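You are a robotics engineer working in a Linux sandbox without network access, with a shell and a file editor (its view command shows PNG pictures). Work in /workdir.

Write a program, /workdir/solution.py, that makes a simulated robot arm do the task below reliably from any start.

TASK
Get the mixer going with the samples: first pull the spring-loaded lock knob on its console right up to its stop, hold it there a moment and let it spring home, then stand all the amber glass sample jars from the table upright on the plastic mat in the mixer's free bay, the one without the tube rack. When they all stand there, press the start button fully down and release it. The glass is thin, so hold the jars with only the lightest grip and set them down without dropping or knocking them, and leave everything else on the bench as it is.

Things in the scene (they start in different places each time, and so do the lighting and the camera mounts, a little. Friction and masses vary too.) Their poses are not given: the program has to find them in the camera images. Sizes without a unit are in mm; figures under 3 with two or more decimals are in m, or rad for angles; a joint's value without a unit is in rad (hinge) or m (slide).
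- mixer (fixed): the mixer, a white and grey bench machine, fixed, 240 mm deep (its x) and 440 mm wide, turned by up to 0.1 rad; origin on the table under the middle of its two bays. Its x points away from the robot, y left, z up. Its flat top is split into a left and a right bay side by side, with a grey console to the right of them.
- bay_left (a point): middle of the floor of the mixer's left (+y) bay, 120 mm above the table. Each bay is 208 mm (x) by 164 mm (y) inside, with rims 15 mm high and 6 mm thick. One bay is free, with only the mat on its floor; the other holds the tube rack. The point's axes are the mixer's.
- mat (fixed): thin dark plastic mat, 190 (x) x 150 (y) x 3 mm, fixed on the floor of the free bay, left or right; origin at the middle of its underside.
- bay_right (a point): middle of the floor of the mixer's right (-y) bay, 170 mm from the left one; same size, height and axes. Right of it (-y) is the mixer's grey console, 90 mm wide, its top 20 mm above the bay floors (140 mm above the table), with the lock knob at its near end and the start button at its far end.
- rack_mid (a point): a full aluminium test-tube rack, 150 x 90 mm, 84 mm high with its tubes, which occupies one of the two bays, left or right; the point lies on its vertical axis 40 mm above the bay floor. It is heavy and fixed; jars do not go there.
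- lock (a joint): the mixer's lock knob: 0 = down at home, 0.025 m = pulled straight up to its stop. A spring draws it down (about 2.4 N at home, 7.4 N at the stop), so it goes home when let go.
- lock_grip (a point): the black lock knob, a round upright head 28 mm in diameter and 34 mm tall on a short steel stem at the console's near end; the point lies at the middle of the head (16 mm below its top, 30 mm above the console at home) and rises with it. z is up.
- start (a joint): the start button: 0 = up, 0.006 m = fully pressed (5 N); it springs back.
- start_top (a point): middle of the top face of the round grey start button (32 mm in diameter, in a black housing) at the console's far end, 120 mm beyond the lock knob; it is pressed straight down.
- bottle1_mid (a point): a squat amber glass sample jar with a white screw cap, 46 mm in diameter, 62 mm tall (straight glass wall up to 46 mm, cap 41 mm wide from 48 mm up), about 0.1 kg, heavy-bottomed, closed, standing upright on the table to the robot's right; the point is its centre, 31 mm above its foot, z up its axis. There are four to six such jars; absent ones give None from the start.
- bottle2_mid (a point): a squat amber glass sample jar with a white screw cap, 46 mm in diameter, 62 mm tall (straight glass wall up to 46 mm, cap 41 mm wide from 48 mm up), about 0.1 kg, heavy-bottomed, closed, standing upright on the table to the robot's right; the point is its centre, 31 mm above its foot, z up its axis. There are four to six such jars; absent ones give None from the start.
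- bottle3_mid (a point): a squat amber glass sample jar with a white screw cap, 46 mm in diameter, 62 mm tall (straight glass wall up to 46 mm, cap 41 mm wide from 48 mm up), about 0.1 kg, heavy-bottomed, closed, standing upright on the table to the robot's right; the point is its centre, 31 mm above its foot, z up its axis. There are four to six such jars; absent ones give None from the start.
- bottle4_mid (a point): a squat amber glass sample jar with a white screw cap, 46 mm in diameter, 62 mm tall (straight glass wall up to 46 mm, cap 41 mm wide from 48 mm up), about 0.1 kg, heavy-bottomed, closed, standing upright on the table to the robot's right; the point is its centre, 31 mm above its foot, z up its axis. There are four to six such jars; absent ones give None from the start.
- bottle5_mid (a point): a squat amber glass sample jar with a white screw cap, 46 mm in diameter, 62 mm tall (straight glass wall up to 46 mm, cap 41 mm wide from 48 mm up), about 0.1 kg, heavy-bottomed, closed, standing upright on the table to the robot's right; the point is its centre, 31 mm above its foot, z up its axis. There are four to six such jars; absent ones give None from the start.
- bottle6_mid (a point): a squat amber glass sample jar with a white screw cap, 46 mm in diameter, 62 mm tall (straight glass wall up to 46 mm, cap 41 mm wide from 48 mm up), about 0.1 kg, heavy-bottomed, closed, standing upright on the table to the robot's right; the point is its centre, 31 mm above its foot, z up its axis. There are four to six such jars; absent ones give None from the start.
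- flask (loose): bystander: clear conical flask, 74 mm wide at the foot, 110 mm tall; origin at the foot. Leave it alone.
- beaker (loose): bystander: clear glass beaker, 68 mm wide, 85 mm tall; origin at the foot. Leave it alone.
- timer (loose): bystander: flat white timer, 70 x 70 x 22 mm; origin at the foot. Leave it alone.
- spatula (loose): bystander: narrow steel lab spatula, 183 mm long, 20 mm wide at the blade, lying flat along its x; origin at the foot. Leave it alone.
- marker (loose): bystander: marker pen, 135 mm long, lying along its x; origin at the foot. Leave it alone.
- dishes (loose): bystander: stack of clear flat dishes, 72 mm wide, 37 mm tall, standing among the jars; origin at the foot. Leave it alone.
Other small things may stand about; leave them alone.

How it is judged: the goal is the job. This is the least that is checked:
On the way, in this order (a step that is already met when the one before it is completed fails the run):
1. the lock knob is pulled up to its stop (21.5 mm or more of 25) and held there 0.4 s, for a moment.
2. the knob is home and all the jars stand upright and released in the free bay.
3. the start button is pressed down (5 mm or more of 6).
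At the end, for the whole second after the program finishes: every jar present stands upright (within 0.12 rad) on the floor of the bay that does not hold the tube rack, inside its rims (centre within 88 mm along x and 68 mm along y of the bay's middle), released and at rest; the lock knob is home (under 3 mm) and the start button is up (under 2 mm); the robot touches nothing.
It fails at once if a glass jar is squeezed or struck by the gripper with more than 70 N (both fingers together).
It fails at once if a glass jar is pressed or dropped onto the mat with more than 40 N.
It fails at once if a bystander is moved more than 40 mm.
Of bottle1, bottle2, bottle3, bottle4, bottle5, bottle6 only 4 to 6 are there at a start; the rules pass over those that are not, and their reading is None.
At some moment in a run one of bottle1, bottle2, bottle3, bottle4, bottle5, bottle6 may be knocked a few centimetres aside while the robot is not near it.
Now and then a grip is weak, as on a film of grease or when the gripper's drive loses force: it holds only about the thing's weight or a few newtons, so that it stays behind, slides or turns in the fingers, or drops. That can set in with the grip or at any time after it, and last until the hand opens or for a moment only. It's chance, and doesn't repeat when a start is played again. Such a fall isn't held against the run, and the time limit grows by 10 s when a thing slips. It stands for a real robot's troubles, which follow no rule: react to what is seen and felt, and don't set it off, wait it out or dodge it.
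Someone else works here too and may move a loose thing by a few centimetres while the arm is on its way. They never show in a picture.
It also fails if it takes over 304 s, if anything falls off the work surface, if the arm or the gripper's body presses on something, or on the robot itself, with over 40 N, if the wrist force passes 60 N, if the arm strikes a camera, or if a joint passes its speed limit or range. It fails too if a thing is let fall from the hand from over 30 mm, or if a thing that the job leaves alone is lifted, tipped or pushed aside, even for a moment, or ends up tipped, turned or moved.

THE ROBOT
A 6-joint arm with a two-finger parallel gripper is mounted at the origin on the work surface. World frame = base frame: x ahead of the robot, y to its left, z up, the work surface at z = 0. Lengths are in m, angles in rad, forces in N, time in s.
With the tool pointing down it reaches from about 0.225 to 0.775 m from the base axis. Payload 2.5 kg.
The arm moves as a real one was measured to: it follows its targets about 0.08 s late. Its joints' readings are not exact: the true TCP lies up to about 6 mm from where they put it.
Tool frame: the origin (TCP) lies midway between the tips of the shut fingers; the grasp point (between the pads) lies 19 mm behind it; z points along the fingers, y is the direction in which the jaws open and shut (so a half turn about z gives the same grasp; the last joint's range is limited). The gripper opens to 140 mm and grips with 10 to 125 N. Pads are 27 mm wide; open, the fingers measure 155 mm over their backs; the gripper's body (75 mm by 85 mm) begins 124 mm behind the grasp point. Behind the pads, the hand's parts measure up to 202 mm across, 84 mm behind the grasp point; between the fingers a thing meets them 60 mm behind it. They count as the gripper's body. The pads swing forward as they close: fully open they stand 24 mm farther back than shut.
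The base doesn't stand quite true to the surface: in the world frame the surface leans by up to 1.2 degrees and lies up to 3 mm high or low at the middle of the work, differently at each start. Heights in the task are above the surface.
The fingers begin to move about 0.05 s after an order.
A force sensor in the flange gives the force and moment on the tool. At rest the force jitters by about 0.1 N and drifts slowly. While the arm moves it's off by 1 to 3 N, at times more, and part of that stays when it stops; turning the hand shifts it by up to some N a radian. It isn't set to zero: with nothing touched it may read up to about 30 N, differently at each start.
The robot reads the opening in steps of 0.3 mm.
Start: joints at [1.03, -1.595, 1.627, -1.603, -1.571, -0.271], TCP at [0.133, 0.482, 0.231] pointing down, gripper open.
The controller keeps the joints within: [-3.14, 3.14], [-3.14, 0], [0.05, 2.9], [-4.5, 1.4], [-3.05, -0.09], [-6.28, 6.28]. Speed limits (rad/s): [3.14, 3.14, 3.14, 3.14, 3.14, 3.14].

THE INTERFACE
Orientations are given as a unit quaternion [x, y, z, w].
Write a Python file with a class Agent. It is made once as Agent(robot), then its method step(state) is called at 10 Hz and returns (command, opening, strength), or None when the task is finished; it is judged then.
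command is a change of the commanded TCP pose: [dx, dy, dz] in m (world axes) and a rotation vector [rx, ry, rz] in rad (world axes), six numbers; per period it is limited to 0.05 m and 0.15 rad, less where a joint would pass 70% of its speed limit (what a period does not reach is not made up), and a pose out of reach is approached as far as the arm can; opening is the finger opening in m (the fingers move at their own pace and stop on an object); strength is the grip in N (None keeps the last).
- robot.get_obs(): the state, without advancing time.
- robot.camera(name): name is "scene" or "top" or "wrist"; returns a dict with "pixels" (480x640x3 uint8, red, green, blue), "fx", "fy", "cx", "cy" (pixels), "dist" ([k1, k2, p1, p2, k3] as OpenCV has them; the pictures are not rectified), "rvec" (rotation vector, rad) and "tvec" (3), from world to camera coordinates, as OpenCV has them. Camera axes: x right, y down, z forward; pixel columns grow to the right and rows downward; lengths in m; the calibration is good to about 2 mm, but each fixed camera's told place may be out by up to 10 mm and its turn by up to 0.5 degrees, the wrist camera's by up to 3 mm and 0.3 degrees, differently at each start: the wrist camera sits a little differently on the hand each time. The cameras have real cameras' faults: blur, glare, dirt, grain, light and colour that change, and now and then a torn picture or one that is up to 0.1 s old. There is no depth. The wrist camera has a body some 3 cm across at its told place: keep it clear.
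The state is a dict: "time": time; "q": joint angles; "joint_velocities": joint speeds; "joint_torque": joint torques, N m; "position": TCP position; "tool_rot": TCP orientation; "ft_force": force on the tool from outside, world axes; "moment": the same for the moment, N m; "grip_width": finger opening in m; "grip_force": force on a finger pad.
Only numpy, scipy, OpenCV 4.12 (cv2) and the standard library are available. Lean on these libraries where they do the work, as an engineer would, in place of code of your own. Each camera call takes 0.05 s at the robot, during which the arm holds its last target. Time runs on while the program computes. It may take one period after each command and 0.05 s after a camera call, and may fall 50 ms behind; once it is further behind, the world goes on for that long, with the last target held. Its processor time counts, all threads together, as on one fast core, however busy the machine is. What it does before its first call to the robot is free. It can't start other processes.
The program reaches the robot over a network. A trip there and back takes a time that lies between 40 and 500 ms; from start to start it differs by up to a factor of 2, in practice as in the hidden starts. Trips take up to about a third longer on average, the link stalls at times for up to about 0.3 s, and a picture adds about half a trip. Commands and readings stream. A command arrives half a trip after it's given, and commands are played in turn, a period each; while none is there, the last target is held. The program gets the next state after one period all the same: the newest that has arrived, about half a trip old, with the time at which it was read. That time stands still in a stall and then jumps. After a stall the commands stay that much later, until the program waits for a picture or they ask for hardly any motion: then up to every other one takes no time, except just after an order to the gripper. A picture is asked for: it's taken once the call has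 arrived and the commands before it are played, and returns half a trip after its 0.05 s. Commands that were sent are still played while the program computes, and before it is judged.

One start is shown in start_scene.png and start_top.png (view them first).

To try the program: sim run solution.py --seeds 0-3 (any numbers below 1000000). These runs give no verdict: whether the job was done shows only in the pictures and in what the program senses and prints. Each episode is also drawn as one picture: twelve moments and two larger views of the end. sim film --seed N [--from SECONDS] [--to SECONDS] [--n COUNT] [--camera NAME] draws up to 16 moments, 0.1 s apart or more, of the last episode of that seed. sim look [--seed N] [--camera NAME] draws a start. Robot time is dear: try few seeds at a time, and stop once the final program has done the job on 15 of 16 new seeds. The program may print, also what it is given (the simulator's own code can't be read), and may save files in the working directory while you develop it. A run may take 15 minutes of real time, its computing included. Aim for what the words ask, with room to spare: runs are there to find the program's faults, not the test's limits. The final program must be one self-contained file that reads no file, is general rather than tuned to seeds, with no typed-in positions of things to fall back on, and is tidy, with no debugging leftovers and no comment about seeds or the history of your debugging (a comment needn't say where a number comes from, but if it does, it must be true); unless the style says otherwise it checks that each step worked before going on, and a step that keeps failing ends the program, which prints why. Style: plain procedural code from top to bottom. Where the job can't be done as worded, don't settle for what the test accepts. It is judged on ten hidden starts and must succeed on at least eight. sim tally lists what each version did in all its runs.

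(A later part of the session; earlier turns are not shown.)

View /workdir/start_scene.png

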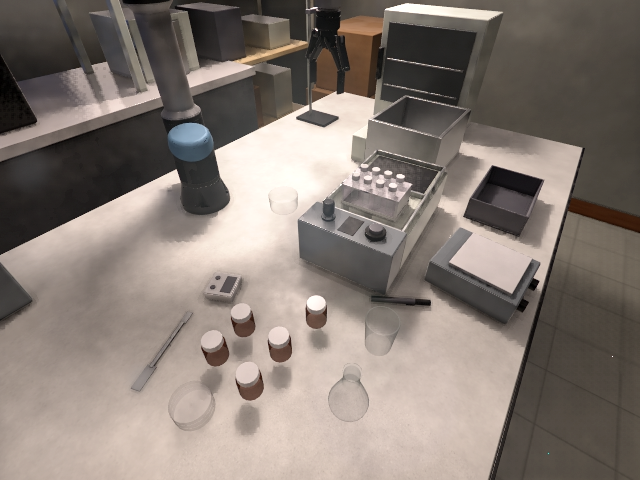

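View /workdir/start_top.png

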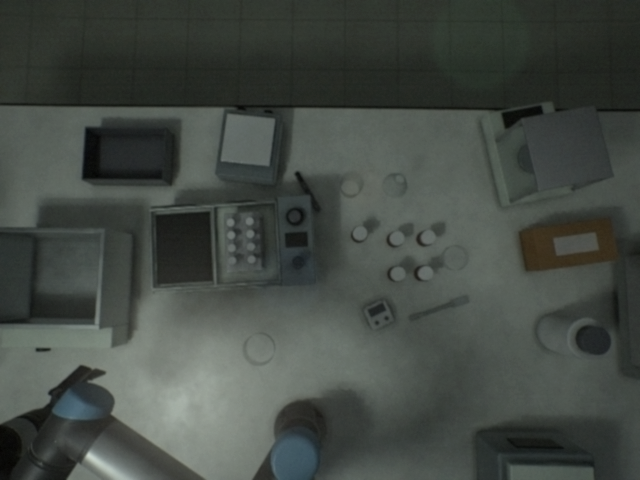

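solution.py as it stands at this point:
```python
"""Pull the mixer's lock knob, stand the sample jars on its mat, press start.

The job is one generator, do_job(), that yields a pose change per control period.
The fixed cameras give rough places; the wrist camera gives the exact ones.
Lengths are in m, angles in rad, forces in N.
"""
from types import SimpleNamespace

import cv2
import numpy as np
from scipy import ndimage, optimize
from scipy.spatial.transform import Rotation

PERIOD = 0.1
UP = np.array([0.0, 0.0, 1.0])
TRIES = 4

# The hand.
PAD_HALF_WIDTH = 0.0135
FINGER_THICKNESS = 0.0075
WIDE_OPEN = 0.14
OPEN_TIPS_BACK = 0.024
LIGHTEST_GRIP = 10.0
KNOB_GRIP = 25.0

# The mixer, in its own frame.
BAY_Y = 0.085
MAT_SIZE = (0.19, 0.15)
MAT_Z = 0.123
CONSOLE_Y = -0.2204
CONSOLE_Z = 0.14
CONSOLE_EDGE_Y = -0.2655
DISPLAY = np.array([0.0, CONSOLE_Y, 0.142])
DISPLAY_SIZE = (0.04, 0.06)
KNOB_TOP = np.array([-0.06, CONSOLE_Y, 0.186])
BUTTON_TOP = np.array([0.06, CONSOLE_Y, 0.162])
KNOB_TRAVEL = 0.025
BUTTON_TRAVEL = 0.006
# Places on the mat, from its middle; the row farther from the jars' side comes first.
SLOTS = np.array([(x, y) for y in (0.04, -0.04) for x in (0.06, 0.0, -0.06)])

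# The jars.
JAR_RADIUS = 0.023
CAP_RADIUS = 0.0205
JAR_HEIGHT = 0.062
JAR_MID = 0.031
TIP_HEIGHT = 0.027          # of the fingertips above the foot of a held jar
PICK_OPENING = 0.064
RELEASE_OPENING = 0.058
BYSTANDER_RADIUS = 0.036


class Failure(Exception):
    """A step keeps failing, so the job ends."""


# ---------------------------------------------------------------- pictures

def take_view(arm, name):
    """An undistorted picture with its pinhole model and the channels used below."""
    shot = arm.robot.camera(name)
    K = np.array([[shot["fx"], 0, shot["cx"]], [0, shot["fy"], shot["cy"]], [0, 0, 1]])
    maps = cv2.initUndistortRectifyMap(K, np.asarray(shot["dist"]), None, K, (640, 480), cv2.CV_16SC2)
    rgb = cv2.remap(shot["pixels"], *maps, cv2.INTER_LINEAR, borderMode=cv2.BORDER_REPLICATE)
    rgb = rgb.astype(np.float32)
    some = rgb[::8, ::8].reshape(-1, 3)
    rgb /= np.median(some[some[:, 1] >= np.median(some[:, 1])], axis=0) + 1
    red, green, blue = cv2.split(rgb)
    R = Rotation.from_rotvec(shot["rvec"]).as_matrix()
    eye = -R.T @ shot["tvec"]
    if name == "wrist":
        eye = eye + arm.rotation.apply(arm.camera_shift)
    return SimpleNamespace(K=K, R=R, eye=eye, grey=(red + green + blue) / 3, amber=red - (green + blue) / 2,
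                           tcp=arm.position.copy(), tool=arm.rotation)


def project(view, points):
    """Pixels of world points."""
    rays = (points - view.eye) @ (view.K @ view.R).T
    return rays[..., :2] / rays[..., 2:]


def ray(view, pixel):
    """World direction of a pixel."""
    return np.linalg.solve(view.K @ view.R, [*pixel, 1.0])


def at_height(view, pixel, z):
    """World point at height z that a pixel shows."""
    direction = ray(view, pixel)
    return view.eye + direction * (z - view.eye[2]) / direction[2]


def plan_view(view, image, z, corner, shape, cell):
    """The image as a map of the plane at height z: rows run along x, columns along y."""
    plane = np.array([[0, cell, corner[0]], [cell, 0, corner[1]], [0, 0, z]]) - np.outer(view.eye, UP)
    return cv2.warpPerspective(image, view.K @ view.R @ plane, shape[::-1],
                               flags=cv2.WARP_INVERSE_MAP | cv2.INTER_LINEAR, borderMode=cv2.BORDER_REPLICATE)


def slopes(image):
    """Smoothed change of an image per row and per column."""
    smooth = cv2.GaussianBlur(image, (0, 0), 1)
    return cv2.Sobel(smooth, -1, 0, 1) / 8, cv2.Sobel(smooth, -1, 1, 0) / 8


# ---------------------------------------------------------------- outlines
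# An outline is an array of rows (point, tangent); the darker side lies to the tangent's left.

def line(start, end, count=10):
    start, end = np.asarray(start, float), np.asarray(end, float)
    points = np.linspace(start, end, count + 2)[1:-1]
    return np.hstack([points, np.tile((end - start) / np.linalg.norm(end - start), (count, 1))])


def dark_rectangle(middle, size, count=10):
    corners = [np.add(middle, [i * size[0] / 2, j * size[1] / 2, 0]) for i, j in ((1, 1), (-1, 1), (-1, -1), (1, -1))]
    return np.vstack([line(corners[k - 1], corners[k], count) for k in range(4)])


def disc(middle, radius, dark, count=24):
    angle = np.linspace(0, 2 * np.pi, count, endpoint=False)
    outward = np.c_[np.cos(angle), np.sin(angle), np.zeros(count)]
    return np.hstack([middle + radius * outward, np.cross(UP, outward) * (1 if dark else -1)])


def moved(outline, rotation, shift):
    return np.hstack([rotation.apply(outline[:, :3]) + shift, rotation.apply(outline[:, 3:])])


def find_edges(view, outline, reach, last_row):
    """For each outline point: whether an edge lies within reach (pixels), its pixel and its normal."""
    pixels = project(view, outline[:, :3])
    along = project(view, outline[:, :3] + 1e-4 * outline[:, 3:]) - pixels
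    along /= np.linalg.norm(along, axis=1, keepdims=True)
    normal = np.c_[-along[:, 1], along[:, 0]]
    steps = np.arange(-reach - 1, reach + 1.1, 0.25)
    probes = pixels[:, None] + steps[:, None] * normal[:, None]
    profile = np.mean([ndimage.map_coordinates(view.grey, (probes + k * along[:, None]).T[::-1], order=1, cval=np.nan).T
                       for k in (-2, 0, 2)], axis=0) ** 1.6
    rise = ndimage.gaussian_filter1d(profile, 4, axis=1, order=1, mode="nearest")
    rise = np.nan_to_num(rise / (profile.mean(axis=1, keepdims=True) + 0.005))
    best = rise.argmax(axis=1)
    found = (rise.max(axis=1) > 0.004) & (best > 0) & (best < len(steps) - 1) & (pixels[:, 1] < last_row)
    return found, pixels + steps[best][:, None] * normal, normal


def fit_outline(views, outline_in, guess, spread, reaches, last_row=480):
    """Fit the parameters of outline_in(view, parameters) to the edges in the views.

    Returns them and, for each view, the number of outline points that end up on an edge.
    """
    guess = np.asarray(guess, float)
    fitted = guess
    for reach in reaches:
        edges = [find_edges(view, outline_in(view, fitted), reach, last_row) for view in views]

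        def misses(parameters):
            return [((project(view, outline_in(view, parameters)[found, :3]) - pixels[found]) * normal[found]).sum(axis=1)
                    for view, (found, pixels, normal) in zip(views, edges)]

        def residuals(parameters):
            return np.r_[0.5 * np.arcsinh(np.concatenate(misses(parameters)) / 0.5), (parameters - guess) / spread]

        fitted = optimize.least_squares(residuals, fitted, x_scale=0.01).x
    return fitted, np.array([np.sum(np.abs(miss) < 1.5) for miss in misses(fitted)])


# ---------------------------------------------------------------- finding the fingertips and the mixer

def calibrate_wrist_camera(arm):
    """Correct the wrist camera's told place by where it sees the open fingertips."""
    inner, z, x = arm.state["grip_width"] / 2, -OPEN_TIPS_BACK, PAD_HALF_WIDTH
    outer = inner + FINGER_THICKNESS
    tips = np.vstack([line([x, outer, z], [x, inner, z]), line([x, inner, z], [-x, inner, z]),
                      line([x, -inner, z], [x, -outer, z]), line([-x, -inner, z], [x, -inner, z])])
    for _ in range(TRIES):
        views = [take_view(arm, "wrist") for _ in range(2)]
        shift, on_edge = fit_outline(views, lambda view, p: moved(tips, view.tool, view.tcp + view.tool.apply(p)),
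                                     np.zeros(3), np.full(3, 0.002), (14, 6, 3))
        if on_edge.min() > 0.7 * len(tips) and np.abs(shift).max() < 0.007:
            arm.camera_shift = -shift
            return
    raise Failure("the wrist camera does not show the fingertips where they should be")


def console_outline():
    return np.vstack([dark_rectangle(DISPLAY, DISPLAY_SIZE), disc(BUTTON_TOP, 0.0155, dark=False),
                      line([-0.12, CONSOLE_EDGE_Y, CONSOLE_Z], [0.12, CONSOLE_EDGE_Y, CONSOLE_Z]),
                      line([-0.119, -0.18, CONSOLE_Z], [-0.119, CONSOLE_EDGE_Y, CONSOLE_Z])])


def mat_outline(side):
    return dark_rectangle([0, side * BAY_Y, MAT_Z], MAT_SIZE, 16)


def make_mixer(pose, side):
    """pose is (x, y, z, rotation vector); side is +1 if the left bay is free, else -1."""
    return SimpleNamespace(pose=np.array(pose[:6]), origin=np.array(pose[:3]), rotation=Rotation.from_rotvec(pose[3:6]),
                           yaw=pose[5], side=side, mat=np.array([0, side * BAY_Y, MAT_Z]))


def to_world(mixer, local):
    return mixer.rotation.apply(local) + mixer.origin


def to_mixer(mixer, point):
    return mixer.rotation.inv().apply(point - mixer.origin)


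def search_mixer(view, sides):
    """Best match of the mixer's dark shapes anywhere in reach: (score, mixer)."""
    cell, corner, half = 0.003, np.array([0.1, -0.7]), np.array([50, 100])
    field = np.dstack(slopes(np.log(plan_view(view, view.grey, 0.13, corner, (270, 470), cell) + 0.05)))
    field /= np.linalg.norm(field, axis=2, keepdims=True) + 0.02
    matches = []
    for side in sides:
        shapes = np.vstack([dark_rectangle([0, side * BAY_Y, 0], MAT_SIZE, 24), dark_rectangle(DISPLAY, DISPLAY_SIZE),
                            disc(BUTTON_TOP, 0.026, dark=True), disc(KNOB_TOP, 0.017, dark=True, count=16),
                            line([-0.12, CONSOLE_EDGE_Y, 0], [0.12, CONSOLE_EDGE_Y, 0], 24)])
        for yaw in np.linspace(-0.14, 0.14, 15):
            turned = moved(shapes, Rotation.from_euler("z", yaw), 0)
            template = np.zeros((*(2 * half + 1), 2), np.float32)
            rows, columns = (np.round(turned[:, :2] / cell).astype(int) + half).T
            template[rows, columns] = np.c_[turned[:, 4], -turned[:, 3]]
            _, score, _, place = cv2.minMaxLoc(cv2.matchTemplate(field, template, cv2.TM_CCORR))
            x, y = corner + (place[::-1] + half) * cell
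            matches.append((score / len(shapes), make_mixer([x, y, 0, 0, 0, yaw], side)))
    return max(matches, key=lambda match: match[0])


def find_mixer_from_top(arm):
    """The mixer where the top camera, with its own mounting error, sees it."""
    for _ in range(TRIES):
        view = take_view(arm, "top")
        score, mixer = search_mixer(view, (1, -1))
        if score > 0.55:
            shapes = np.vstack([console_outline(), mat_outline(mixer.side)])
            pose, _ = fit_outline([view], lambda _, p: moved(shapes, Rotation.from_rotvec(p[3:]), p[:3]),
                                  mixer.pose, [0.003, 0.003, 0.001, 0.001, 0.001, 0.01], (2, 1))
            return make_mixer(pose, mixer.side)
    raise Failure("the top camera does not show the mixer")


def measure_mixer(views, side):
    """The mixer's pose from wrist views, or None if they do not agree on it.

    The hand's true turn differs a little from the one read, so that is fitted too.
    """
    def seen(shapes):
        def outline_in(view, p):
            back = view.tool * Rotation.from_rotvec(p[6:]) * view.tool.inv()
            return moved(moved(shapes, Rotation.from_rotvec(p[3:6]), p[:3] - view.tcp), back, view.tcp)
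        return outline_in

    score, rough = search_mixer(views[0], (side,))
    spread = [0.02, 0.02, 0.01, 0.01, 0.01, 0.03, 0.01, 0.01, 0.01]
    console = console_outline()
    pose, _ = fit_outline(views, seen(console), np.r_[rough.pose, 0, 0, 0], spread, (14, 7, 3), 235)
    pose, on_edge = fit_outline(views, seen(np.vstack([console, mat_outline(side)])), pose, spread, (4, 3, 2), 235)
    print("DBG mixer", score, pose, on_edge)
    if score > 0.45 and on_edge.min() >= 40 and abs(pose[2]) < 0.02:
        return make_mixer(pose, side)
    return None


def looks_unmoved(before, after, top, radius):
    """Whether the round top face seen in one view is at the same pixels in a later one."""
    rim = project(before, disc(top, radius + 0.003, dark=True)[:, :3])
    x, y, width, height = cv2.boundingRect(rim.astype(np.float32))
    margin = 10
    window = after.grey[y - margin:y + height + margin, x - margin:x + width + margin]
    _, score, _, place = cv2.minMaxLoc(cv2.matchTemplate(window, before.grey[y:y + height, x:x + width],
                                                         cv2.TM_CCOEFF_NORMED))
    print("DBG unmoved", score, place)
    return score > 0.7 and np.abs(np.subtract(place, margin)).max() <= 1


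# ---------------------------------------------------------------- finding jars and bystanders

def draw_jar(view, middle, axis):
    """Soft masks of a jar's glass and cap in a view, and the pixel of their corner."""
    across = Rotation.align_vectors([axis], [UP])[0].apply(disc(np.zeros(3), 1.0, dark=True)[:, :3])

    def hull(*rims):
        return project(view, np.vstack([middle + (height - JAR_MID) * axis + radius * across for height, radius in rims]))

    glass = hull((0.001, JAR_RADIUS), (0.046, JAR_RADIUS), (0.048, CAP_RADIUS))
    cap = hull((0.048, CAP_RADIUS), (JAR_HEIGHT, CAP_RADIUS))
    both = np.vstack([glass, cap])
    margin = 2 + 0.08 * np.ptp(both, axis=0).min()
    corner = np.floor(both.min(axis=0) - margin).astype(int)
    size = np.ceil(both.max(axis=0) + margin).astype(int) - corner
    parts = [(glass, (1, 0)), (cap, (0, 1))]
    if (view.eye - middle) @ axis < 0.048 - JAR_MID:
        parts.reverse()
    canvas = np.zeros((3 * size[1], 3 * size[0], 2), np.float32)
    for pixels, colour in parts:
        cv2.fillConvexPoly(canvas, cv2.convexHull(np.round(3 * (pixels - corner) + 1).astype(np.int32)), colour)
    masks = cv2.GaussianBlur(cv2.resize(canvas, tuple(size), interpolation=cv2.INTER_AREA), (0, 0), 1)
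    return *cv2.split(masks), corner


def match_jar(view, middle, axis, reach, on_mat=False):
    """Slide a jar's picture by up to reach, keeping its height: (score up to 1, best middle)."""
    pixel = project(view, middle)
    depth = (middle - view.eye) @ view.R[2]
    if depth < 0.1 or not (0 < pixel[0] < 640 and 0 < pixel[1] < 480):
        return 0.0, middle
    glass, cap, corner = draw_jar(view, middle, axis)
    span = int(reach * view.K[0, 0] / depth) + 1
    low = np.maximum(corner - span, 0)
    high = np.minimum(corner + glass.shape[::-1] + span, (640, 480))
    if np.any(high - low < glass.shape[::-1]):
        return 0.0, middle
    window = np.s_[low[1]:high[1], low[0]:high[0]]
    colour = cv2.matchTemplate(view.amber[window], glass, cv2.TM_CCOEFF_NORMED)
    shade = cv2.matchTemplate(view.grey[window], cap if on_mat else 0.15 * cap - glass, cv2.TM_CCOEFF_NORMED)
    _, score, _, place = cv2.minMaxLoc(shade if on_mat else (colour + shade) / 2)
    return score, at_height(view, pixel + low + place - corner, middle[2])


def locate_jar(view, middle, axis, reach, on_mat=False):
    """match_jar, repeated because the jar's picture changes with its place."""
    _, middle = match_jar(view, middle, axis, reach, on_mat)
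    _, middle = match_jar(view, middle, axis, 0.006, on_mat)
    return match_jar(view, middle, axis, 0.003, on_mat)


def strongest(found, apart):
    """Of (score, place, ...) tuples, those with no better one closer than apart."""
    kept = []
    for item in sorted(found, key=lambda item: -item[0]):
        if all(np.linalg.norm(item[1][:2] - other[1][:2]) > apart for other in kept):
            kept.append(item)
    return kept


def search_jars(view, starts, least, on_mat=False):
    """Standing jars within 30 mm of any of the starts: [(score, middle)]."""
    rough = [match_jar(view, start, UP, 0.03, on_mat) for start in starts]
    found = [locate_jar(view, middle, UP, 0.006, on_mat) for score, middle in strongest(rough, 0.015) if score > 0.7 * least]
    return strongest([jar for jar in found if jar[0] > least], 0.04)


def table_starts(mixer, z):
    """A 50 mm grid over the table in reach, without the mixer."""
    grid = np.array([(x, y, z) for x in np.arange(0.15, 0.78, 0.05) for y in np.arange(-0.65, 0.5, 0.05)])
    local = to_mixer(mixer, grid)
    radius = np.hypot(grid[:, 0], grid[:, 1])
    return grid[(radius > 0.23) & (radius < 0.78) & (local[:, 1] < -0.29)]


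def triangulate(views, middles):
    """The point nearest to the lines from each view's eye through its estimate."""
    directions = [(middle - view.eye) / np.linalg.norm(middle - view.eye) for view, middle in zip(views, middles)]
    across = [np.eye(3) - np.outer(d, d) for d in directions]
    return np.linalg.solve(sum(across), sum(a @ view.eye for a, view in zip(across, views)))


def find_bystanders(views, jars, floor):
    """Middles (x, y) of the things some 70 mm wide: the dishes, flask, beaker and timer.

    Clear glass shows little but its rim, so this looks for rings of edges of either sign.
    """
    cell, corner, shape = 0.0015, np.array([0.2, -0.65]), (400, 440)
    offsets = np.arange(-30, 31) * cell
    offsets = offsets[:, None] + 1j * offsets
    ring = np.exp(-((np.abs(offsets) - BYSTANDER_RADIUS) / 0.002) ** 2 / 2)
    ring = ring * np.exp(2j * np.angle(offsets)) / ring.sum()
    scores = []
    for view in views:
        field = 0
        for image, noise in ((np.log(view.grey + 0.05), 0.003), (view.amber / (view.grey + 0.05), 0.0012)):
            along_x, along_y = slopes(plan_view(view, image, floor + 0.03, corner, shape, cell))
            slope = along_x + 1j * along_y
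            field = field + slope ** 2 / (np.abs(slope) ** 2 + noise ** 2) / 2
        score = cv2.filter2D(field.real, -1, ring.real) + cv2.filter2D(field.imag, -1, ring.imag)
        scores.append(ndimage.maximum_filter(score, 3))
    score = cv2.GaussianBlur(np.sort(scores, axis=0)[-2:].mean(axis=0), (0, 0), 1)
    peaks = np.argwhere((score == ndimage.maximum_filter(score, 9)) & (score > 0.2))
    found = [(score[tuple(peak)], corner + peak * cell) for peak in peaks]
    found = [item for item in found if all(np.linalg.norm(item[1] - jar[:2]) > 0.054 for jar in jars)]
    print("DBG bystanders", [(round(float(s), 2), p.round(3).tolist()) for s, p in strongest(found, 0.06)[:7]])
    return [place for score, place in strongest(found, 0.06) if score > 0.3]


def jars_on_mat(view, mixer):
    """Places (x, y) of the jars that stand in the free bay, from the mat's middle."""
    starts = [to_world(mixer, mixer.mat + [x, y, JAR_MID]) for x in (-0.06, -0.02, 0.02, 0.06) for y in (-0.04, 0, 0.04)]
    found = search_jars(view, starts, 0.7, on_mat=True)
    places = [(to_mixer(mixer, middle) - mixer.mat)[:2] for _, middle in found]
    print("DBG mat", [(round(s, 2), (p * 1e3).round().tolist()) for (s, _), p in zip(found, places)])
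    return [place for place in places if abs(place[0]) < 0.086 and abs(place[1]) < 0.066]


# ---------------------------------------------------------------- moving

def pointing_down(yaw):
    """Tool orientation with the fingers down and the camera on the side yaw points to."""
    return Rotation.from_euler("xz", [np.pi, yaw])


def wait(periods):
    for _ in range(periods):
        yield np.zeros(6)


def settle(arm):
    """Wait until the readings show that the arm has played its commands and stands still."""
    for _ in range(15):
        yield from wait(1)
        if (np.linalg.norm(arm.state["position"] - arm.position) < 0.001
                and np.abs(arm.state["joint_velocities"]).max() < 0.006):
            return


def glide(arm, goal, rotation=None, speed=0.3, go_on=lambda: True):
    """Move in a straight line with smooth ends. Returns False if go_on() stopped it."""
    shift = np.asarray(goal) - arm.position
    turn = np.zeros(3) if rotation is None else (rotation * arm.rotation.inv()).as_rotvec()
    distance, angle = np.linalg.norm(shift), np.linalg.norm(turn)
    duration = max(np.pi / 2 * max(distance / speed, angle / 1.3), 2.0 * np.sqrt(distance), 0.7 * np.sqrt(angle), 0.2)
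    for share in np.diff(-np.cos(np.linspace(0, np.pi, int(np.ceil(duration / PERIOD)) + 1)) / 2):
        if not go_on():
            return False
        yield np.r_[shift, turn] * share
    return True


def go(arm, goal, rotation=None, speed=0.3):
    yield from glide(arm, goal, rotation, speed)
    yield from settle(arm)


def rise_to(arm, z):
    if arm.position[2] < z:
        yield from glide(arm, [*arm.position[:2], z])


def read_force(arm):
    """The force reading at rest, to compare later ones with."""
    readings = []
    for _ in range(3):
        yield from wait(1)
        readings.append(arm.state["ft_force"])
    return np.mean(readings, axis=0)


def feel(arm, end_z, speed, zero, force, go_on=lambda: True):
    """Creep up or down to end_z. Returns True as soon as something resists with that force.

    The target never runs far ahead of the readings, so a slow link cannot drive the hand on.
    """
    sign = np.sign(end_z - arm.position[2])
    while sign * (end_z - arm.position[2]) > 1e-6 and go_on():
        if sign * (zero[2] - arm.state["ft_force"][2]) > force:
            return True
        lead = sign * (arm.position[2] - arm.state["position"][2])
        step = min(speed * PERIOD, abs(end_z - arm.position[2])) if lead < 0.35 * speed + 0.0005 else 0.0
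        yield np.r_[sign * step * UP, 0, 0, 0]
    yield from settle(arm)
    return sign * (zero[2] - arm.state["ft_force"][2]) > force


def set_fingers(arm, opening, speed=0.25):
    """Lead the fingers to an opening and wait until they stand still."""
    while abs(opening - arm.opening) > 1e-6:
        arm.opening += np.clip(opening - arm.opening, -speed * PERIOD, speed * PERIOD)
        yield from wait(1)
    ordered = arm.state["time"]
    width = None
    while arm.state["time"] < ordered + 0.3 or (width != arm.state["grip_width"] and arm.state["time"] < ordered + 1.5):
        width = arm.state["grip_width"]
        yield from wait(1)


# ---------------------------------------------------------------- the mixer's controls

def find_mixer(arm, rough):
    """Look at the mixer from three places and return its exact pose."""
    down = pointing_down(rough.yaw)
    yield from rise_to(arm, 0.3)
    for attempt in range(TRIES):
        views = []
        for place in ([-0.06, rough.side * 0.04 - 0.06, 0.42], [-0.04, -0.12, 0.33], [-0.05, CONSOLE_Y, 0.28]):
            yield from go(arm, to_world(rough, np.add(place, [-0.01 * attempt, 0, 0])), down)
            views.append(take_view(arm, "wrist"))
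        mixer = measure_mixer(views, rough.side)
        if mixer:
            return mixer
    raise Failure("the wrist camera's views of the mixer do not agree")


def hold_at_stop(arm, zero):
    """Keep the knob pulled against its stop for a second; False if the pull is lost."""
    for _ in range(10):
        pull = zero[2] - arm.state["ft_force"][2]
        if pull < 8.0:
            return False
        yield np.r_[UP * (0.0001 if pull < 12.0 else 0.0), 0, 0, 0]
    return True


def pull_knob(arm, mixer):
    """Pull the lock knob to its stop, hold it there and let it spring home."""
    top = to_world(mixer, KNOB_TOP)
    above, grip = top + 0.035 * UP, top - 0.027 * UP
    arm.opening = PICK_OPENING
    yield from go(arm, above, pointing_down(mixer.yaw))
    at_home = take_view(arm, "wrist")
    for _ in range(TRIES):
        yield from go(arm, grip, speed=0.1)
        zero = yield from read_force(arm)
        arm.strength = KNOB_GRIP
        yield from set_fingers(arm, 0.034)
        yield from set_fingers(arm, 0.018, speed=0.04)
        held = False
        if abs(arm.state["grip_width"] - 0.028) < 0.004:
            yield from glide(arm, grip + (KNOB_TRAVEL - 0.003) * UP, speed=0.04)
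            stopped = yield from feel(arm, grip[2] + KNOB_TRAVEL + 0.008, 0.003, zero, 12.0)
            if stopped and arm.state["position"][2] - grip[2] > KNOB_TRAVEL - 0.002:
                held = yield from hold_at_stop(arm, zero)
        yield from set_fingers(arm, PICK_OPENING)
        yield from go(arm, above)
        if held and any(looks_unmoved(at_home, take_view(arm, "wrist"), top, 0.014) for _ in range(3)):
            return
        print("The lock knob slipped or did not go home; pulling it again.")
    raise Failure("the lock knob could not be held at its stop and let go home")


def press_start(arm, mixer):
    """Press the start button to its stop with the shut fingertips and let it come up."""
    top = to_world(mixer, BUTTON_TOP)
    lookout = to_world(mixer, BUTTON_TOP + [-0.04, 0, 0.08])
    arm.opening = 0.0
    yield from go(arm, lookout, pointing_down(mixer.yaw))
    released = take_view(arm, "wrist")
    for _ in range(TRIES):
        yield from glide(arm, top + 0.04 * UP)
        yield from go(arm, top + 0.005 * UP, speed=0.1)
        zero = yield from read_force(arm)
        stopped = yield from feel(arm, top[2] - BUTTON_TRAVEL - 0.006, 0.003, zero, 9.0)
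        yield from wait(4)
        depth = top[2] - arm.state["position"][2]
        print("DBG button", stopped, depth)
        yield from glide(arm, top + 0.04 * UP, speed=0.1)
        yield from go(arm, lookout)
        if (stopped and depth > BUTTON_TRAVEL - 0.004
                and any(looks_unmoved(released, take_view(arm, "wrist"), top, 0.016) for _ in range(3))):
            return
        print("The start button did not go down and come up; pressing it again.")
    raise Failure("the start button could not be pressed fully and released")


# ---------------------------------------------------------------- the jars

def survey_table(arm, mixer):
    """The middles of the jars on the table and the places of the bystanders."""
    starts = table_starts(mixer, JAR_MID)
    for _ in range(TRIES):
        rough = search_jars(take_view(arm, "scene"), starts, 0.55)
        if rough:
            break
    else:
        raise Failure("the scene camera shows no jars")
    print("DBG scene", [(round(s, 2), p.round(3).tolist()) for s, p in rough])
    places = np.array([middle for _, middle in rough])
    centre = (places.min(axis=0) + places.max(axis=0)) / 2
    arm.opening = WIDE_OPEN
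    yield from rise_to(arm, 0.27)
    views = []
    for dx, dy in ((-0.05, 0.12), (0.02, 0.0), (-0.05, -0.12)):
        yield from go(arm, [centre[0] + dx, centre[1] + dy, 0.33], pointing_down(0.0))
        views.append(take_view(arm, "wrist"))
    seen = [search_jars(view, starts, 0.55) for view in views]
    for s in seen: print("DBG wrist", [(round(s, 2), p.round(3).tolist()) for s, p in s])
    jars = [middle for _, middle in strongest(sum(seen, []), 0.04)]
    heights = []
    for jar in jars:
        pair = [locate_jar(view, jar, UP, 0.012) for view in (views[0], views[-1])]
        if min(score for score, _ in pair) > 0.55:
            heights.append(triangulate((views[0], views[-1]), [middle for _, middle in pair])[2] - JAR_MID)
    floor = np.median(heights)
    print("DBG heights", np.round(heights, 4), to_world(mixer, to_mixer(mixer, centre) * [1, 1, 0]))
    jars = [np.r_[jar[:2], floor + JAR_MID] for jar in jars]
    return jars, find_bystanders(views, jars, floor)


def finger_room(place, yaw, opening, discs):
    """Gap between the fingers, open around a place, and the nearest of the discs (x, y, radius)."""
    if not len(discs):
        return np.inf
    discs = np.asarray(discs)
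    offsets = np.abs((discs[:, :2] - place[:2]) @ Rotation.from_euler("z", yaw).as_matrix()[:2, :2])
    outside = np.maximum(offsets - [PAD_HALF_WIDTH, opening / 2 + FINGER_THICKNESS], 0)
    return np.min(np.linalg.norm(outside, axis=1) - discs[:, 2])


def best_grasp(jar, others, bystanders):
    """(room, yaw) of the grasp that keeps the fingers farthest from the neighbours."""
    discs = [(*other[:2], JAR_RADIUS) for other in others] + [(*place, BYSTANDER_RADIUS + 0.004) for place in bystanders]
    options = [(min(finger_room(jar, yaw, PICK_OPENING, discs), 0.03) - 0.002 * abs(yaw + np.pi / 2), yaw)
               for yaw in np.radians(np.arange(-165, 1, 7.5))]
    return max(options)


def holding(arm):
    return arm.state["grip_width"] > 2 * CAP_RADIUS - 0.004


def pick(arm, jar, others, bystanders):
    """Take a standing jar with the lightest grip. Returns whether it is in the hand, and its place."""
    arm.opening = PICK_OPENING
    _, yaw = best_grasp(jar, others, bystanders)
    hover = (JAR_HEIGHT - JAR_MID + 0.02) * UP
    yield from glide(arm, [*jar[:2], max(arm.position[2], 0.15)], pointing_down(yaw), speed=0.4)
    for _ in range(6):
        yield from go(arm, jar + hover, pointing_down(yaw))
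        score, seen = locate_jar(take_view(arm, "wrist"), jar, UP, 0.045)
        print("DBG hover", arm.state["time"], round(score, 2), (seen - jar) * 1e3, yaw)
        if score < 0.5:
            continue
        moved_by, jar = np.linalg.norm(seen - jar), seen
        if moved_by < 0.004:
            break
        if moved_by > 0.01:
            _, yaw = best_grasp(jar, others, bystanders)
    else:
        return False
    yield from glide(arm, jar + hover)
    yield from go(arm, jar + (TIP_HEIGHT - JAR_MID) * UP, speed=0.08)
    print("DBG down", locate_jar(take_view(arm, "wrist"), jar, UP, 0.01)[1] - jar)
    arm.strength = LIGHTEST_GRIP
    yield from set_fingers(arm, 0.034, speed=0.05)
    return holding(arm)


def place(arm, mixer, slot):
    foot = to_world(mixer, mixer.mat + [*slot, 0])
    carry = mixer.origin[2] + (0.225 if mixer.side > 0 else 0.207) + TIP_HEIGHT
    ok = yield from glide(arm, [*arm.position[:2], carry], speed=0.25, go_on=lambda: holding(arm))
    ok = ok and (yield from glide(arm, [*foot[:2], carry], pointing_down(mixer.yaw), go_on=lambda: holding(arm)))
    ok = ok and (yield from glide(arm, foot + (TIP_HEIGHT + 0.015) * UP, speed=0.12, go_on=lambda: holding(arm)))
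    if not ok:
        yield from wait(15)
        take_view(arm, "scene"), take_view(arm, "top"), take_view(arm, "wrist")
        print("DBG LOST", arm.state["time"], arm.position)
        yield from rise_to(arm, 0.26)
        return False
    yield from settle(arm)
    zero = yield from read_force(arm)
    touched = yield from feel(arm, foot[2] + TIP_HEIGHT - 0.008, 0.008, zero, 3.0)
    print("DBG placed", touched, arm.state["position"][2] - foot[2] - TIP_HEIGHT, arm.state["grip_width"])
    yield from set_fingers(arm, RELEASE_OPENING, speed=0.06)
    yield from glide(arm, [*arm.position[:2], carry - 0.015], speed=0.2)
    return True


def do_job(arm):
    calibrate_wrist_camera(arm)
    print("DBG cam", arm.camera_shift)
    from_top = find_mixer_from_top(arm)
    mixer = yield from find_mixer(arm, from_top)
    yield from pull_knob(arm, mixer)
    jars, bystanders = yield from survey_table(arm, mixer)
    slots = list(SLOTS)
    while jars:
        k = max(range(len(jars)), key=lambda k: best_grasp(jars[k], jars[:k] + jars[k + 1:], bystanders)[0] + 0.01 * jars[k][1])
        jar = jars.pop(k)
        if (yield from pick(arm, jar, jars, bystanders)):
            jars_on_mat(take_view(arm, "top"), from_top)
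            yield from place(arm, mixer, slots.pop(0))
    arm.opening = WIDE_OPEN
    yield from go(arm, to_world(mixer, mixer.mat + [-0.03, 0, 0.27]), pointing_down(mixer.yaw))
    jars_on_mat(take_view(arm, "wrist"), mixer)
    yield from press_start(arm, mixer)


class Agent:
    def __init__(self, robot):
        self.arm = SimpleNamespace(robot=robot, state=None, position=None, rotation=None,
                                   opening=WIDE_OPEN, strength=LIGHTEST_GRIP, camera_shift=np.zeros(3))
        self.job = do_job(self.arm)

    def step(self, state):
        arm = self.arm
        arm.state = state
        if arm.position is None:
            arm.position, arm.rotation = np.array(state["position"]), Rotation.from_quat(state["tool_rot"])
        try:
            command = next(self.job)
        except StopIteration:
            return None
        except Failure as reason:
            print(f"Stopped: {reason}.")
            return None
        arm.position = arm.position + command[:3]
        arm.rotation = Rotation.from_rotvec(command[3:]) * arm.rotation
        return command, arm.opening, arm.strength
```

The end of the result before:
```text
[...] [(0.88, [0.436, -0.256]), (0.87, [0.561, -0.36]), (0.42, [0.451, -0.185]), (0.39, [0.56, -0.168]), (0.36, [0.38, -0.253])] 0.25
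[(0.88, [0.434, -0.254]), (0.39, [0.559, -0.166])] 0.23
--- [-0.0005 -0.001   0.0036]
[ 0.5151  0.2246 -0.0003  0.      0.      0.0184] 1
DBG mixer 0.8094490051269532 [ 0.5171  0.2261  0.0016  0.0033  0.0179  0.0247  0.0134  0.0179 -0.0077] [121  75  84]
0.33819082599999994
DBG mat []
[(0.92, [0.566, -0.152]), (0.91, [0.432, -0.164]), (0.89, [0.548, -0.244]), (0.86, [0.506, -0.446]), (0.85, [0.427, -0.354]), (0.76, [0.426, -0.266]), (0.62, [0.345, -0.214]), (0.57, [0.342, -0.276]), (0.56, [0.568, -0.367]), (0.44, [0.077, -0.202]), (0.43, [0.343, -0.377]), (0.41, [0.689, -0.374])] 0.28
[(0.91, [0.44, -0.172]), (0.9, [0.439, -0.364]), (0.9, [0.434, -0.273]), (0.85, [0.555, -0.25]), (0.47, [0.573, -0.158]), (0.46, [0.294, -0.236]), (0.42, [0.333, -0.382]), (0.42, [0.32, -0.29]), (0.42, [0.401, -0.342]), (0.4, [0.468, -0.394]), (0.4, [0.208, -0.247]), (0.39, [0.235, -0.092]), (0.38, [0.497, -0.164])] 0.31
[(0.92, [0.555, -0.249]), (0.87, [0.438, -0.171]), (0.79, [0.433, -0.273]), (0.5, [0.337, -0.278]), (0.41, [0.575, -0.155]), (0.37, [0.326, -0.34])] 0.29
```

```bash
cd /workdir; sed -i 's/take_view(arm, "scene"), starts, 0.55/take_view(arm, "scene"), starts, 0.72/; s/search_jars(view, starts, 0.55)/search_jars(view, starts, 0.62)/' solution.py; cat solution.py tail.py > dev.py; sim run dev.py --seeds 4-5
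```

```text
seed 4: ran (139.82 s, 1.22 s of it while the program computed)
  peaks (forces smoothed over 0.04 s; joint_speed as a share of its limit): {'wrist_N': 19.87, 'joint_speed': 0.5}
  printed:
    ID 217819726
    DBG cam [-0.0012 -0.0003 -0.0005]
    DBG mixer 0.8564817810058594 [ 0.5206  0.2373 -0.0008  0.0014  0.0105  0.086   0.0091  0.0083 -0.019 ] [148 121 102]
    DBG unmoved 0.9996684193611145 (10, 10)
    DBG scene [(0.9, [0.553, -0.359, 0.031]), (0.9, [0.553, -0.251, 0.031]), (0.89, [0.424, -0.159, 0.031]), (0.88, [0.489, -0.443, 0.031]), (0.83, [0.406, -0.342, 0.031]), (0.8, [0.424, -0.244, 0.031])]
    DBG wrist [(0.92, [0.515, -0.45, 0.031]), (0.9, [0.433, -0.351, 0.031]), (0.89, [0.576, -0.364, 0.031]), (0.86, [0.449, -0.254, 0.031]), (0.86, [0.575, -0.257, 0.031]), (0.78, [0.448, -0.169, 0.031])]
    DBG wrist [(0.9, [0.512, -0.45, 0.031]), (0.89, [0.428, -0.352, 0.031]), (0.88, [0.444, -0.254, 0.031]), (0.85, [0.573, -0.364, 0.031]), (0.82, [0.444, -0.17, 0.031]), (0.71, [0.572, -0.258, 0.031])]
    DBG wrist [(0.91, [0.441, -0.169, 0.031]), (0.9, [0.442, -0.253, 0.031]), (0.88, [0.569, -0.256, 0.031]), (0.84, [0.426, -0.349, 0.031]), (0.83, [0.57, -0.363, 0.031]), (0.68, [0.509, -0.448, 0.031])]
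    DBG heights [0.0046 0.0024 0.0044 0.0056 0.0048 0.0022] [ 0.4793 -0.3008 -0.0009]
    DBG bystanders [(0.75, [0.557, -0.174]), (0.6, [0.33, -0.22]), (0.33, [0.28, -0.169]), (0.3, [0.5, -0.236]), (0.27, [0.218, -0.185]), (0.26, [0.446, -0.011]), (0.25, [0.626, 0.008])]
    DBG hover 23.8583 0.67 [ 5.0394  0.1352 -0.    ] -1.1780972450961724
    DBG hover 24.375 0.67 [0. 0. 0.] -1.1780972450961724
    DBG down [-0.0004 -0.0002  0.    ]
    DBG mat []
    DBG placed True 0.0034429631505594714 0.045036
    DBG hover 38.625 0.67 [-5.317   2.4135 -0.    ] -1.5707963267948966
    DBG hover 39.275 0.64 [0. 0. 0.] -1.5707963267948966
    DBG down [-0.0005  0.0005  0.    ]
    DBG mat [(0.84, [63.0, 40.0])]
    DBG placed True 0.0025437896785562124 0.045314
    DBG hover 54.2417 0.69 [-7.0359 -0.0103  0.    ] -1.5707963267948966
    DBG hover 54.8583 0.65 [-0.0076  0.6046  0.    ] -1.5707963267948966
    DBG down [0. 0. 0.]
    DBG mat [(0.93, [1.0, 39.0]), (0.86, [63.0, 37.0])]
    DBG placed True 0.0038607265723914173 0.045314
    DBG hover 70.2083 0.68 [-8.841   2.4083 -0.    ] -1.5707963267948966
    DBG hover 70.8667 0.64 [0.5864 0.0009 0.    ] -1.5707963267948966
    DBG down [-0.0005  0.0005  0.    ]
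    DBG mat [(0.93, [-57.0, 40.0]), (0.93, [1.0, 38.0]), (0.86, [63.0, 37.0])]
    DBG placed True 0.003048794962552056 0.045314
    DBG hover 85.3917 0.81 [ 1.7276 -1.6845  0.    ] -0.7853981633974483
    DBG down [-0.0003 -0.0003  0.    ]
    DBG mat [(0.91, [-57.0, 40.0]), (0.91, [1.0, 39.0]), (0.91, [60.0, -40.0]), (0.83, [63.0, 40.0])]
    DBG placed True 0.004808535307797773 0.045036
    DBG hover 100.5167 0.85 [ 3.3736 -0.8816 -0.    ] -2.8797932657906435
    DBG down [-0.0001  0.0005  0.    ]
    DBG mat [(0.99, [1.0, -41.0]), (0.91, [63.0, -40.0]), (0.9, [-58.0, 37.0]), (0.89, [1.0, 38.0]), (0.82, [63.0, 37.0])]
    DBG placed True 0.003656891419135968 0.045314
    DBG mat [(0.99, [1.0, 42.0]), (0.99, [62.0, 43.0]), (0.97, [64.0, -37.0]), (0.97, [3.0, -38.0]), (0.95, [-59.0, 40.0]), (0.93, [-59.0, -40.0])]
    DBG button True 0.00019144197809548014
    The start button did not go down and come up; pressing it again.
    DBG button True 0.00017395251263926936
    The start button did not go down and come up; pressing it again.
    DBG button True 0.00017254443311107148
    The start button did not go down and come up; pressing it again.
    DBG button True 0.0001749556444244904
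    The start button did not go down and come up; pressing it again.
    Stopped: the start button could not be pressed fully and released.
seed 5: ran (95.82 s, 1.01 s of it while the program computed)
  peaks (forces smoothed over 0.04 s; joint_speed as a share of its limit): {'wrist_N': 20.38, 'joint_speed': 0.53}; upsets: ['bottle6 knocked at 57.9 s']
  printed:
    ID 217819678
    DBG cam [-0.0028 -0.001   0.0003]
    DBG mixer 0.6439454650878906 [ 0.5383  0.2374  0.0017  0.0087 -0.0012 -0.0449  0.0147  0.0032 -0.016 ] [136  96  87]
    DBG unmoved 0.9990036487579346 (10, 10)
    DBG scene [(0.82, [0.555, -0.361, 0.031]), (0.82, [0.494, -0.453, 0.031]), (0.76, [0.555, -0.17, 0.031]), (0.74, [0.43, -0.256, 0.031])]
    DBG wrist [(0.91, [0.563, -0.358, 0.031]), (0.91, [0.501, -0.45, 0.031]), (0.88, [0.437, -0.255, 0.031]), (0.75, [0.562, -0.168, 0.031])]
    DBG wrist [(0.89, [0.5, -0.452, 0.031]), (0.86, [0.561, -0.36, 0.031]), (0.84, [0.435, -0.256, 0.031]), (0.82, [0.558, -0.169, 0.031])]
    DBG wrist [(0.92, [0.433, -0.256, 0.031]), (0.89, [0.558, -0.361, 0.031]), (0.8, [0.496, -0.453, 0.031]), (0.76, [0.556, -0.169, 0.031])]
    DBG heights [-0.0026 -0.0042 -0.0069 -0.0036] [ 0.4928 -0.3113 -0.0031]
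    DBG bystanders [(0.51, [0.358, -0.233]), (0.36, [0.448, -0.166]), (0.3, [0.533, -0.086]), (0.29, [0.293, -0.178]), (0.25, [0.245, -0.278]), (0.25, [0.616, -0.184]), (0.23, [0.557, -0.65])]
    DBG hover 24.2333 0.83 [0.5609 1.8066 0.    ] -1.5707963267948966
    DBG down [-0.0005  0.0005  0.    ]
    DBG mat []
    DBG placed True 0.002952904310187795 0.045314
    DBG hover 40.4 0.92 [-5.8071 -1.8092  0.    ] -1.5707963267948966
    DBG hover 40.9333 0.93 [0. 0. 0.] -1.5707963267948966
    DBG down [-0.0005 -0.      0.    ]
    DBG mat [(0.75, [65.0, 38.0])]
    DBG placed True 0.0059425251954166 0.045314
    DBG hover 58.1167 0.92 [-7.545  -2.4109  0.    ] -1.5707963267948966
    DBG hover 58.6667 0.93 [0.584  0.0008 0.    ] -1.5707963267948966
    DBG down [-0.001   0.0005  0.    ]
    DBG mat [(0.9, [4.0, 39.0]), (0.78, [81.0, 4.0])]
    DBG placed True 0.007515520072022327 0.045314
    DBG hover 75.2583 0.86 [0.3759 2.0812 0.    ] -0.7853981633974483
    DBG down [-0.0004  0.0003  0.    ]
    DBG mat [(0.9, [4.0, 39.0]), (0.85, [-57.0, 40.0]), (0.78, [81.0, 4.0])]
    DBG LOST 80.2083 [ 0.4329 -0.2544  0.1028]
    DBG mat [(0.98, [1.0, 42.0]), (0.95, [80.0, 7.0]), (0.92, [-61.0, 41.0])]
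    DBG button True 0.0033796085365212503
    DBG unmoved 0.9994609355926514 (10, 10)
seed 4 drawn, picture: /workdir/pics/film_10_4.png
seed 5 drawn, picture: /workdir/pics/film_10_5.png
2 run
```

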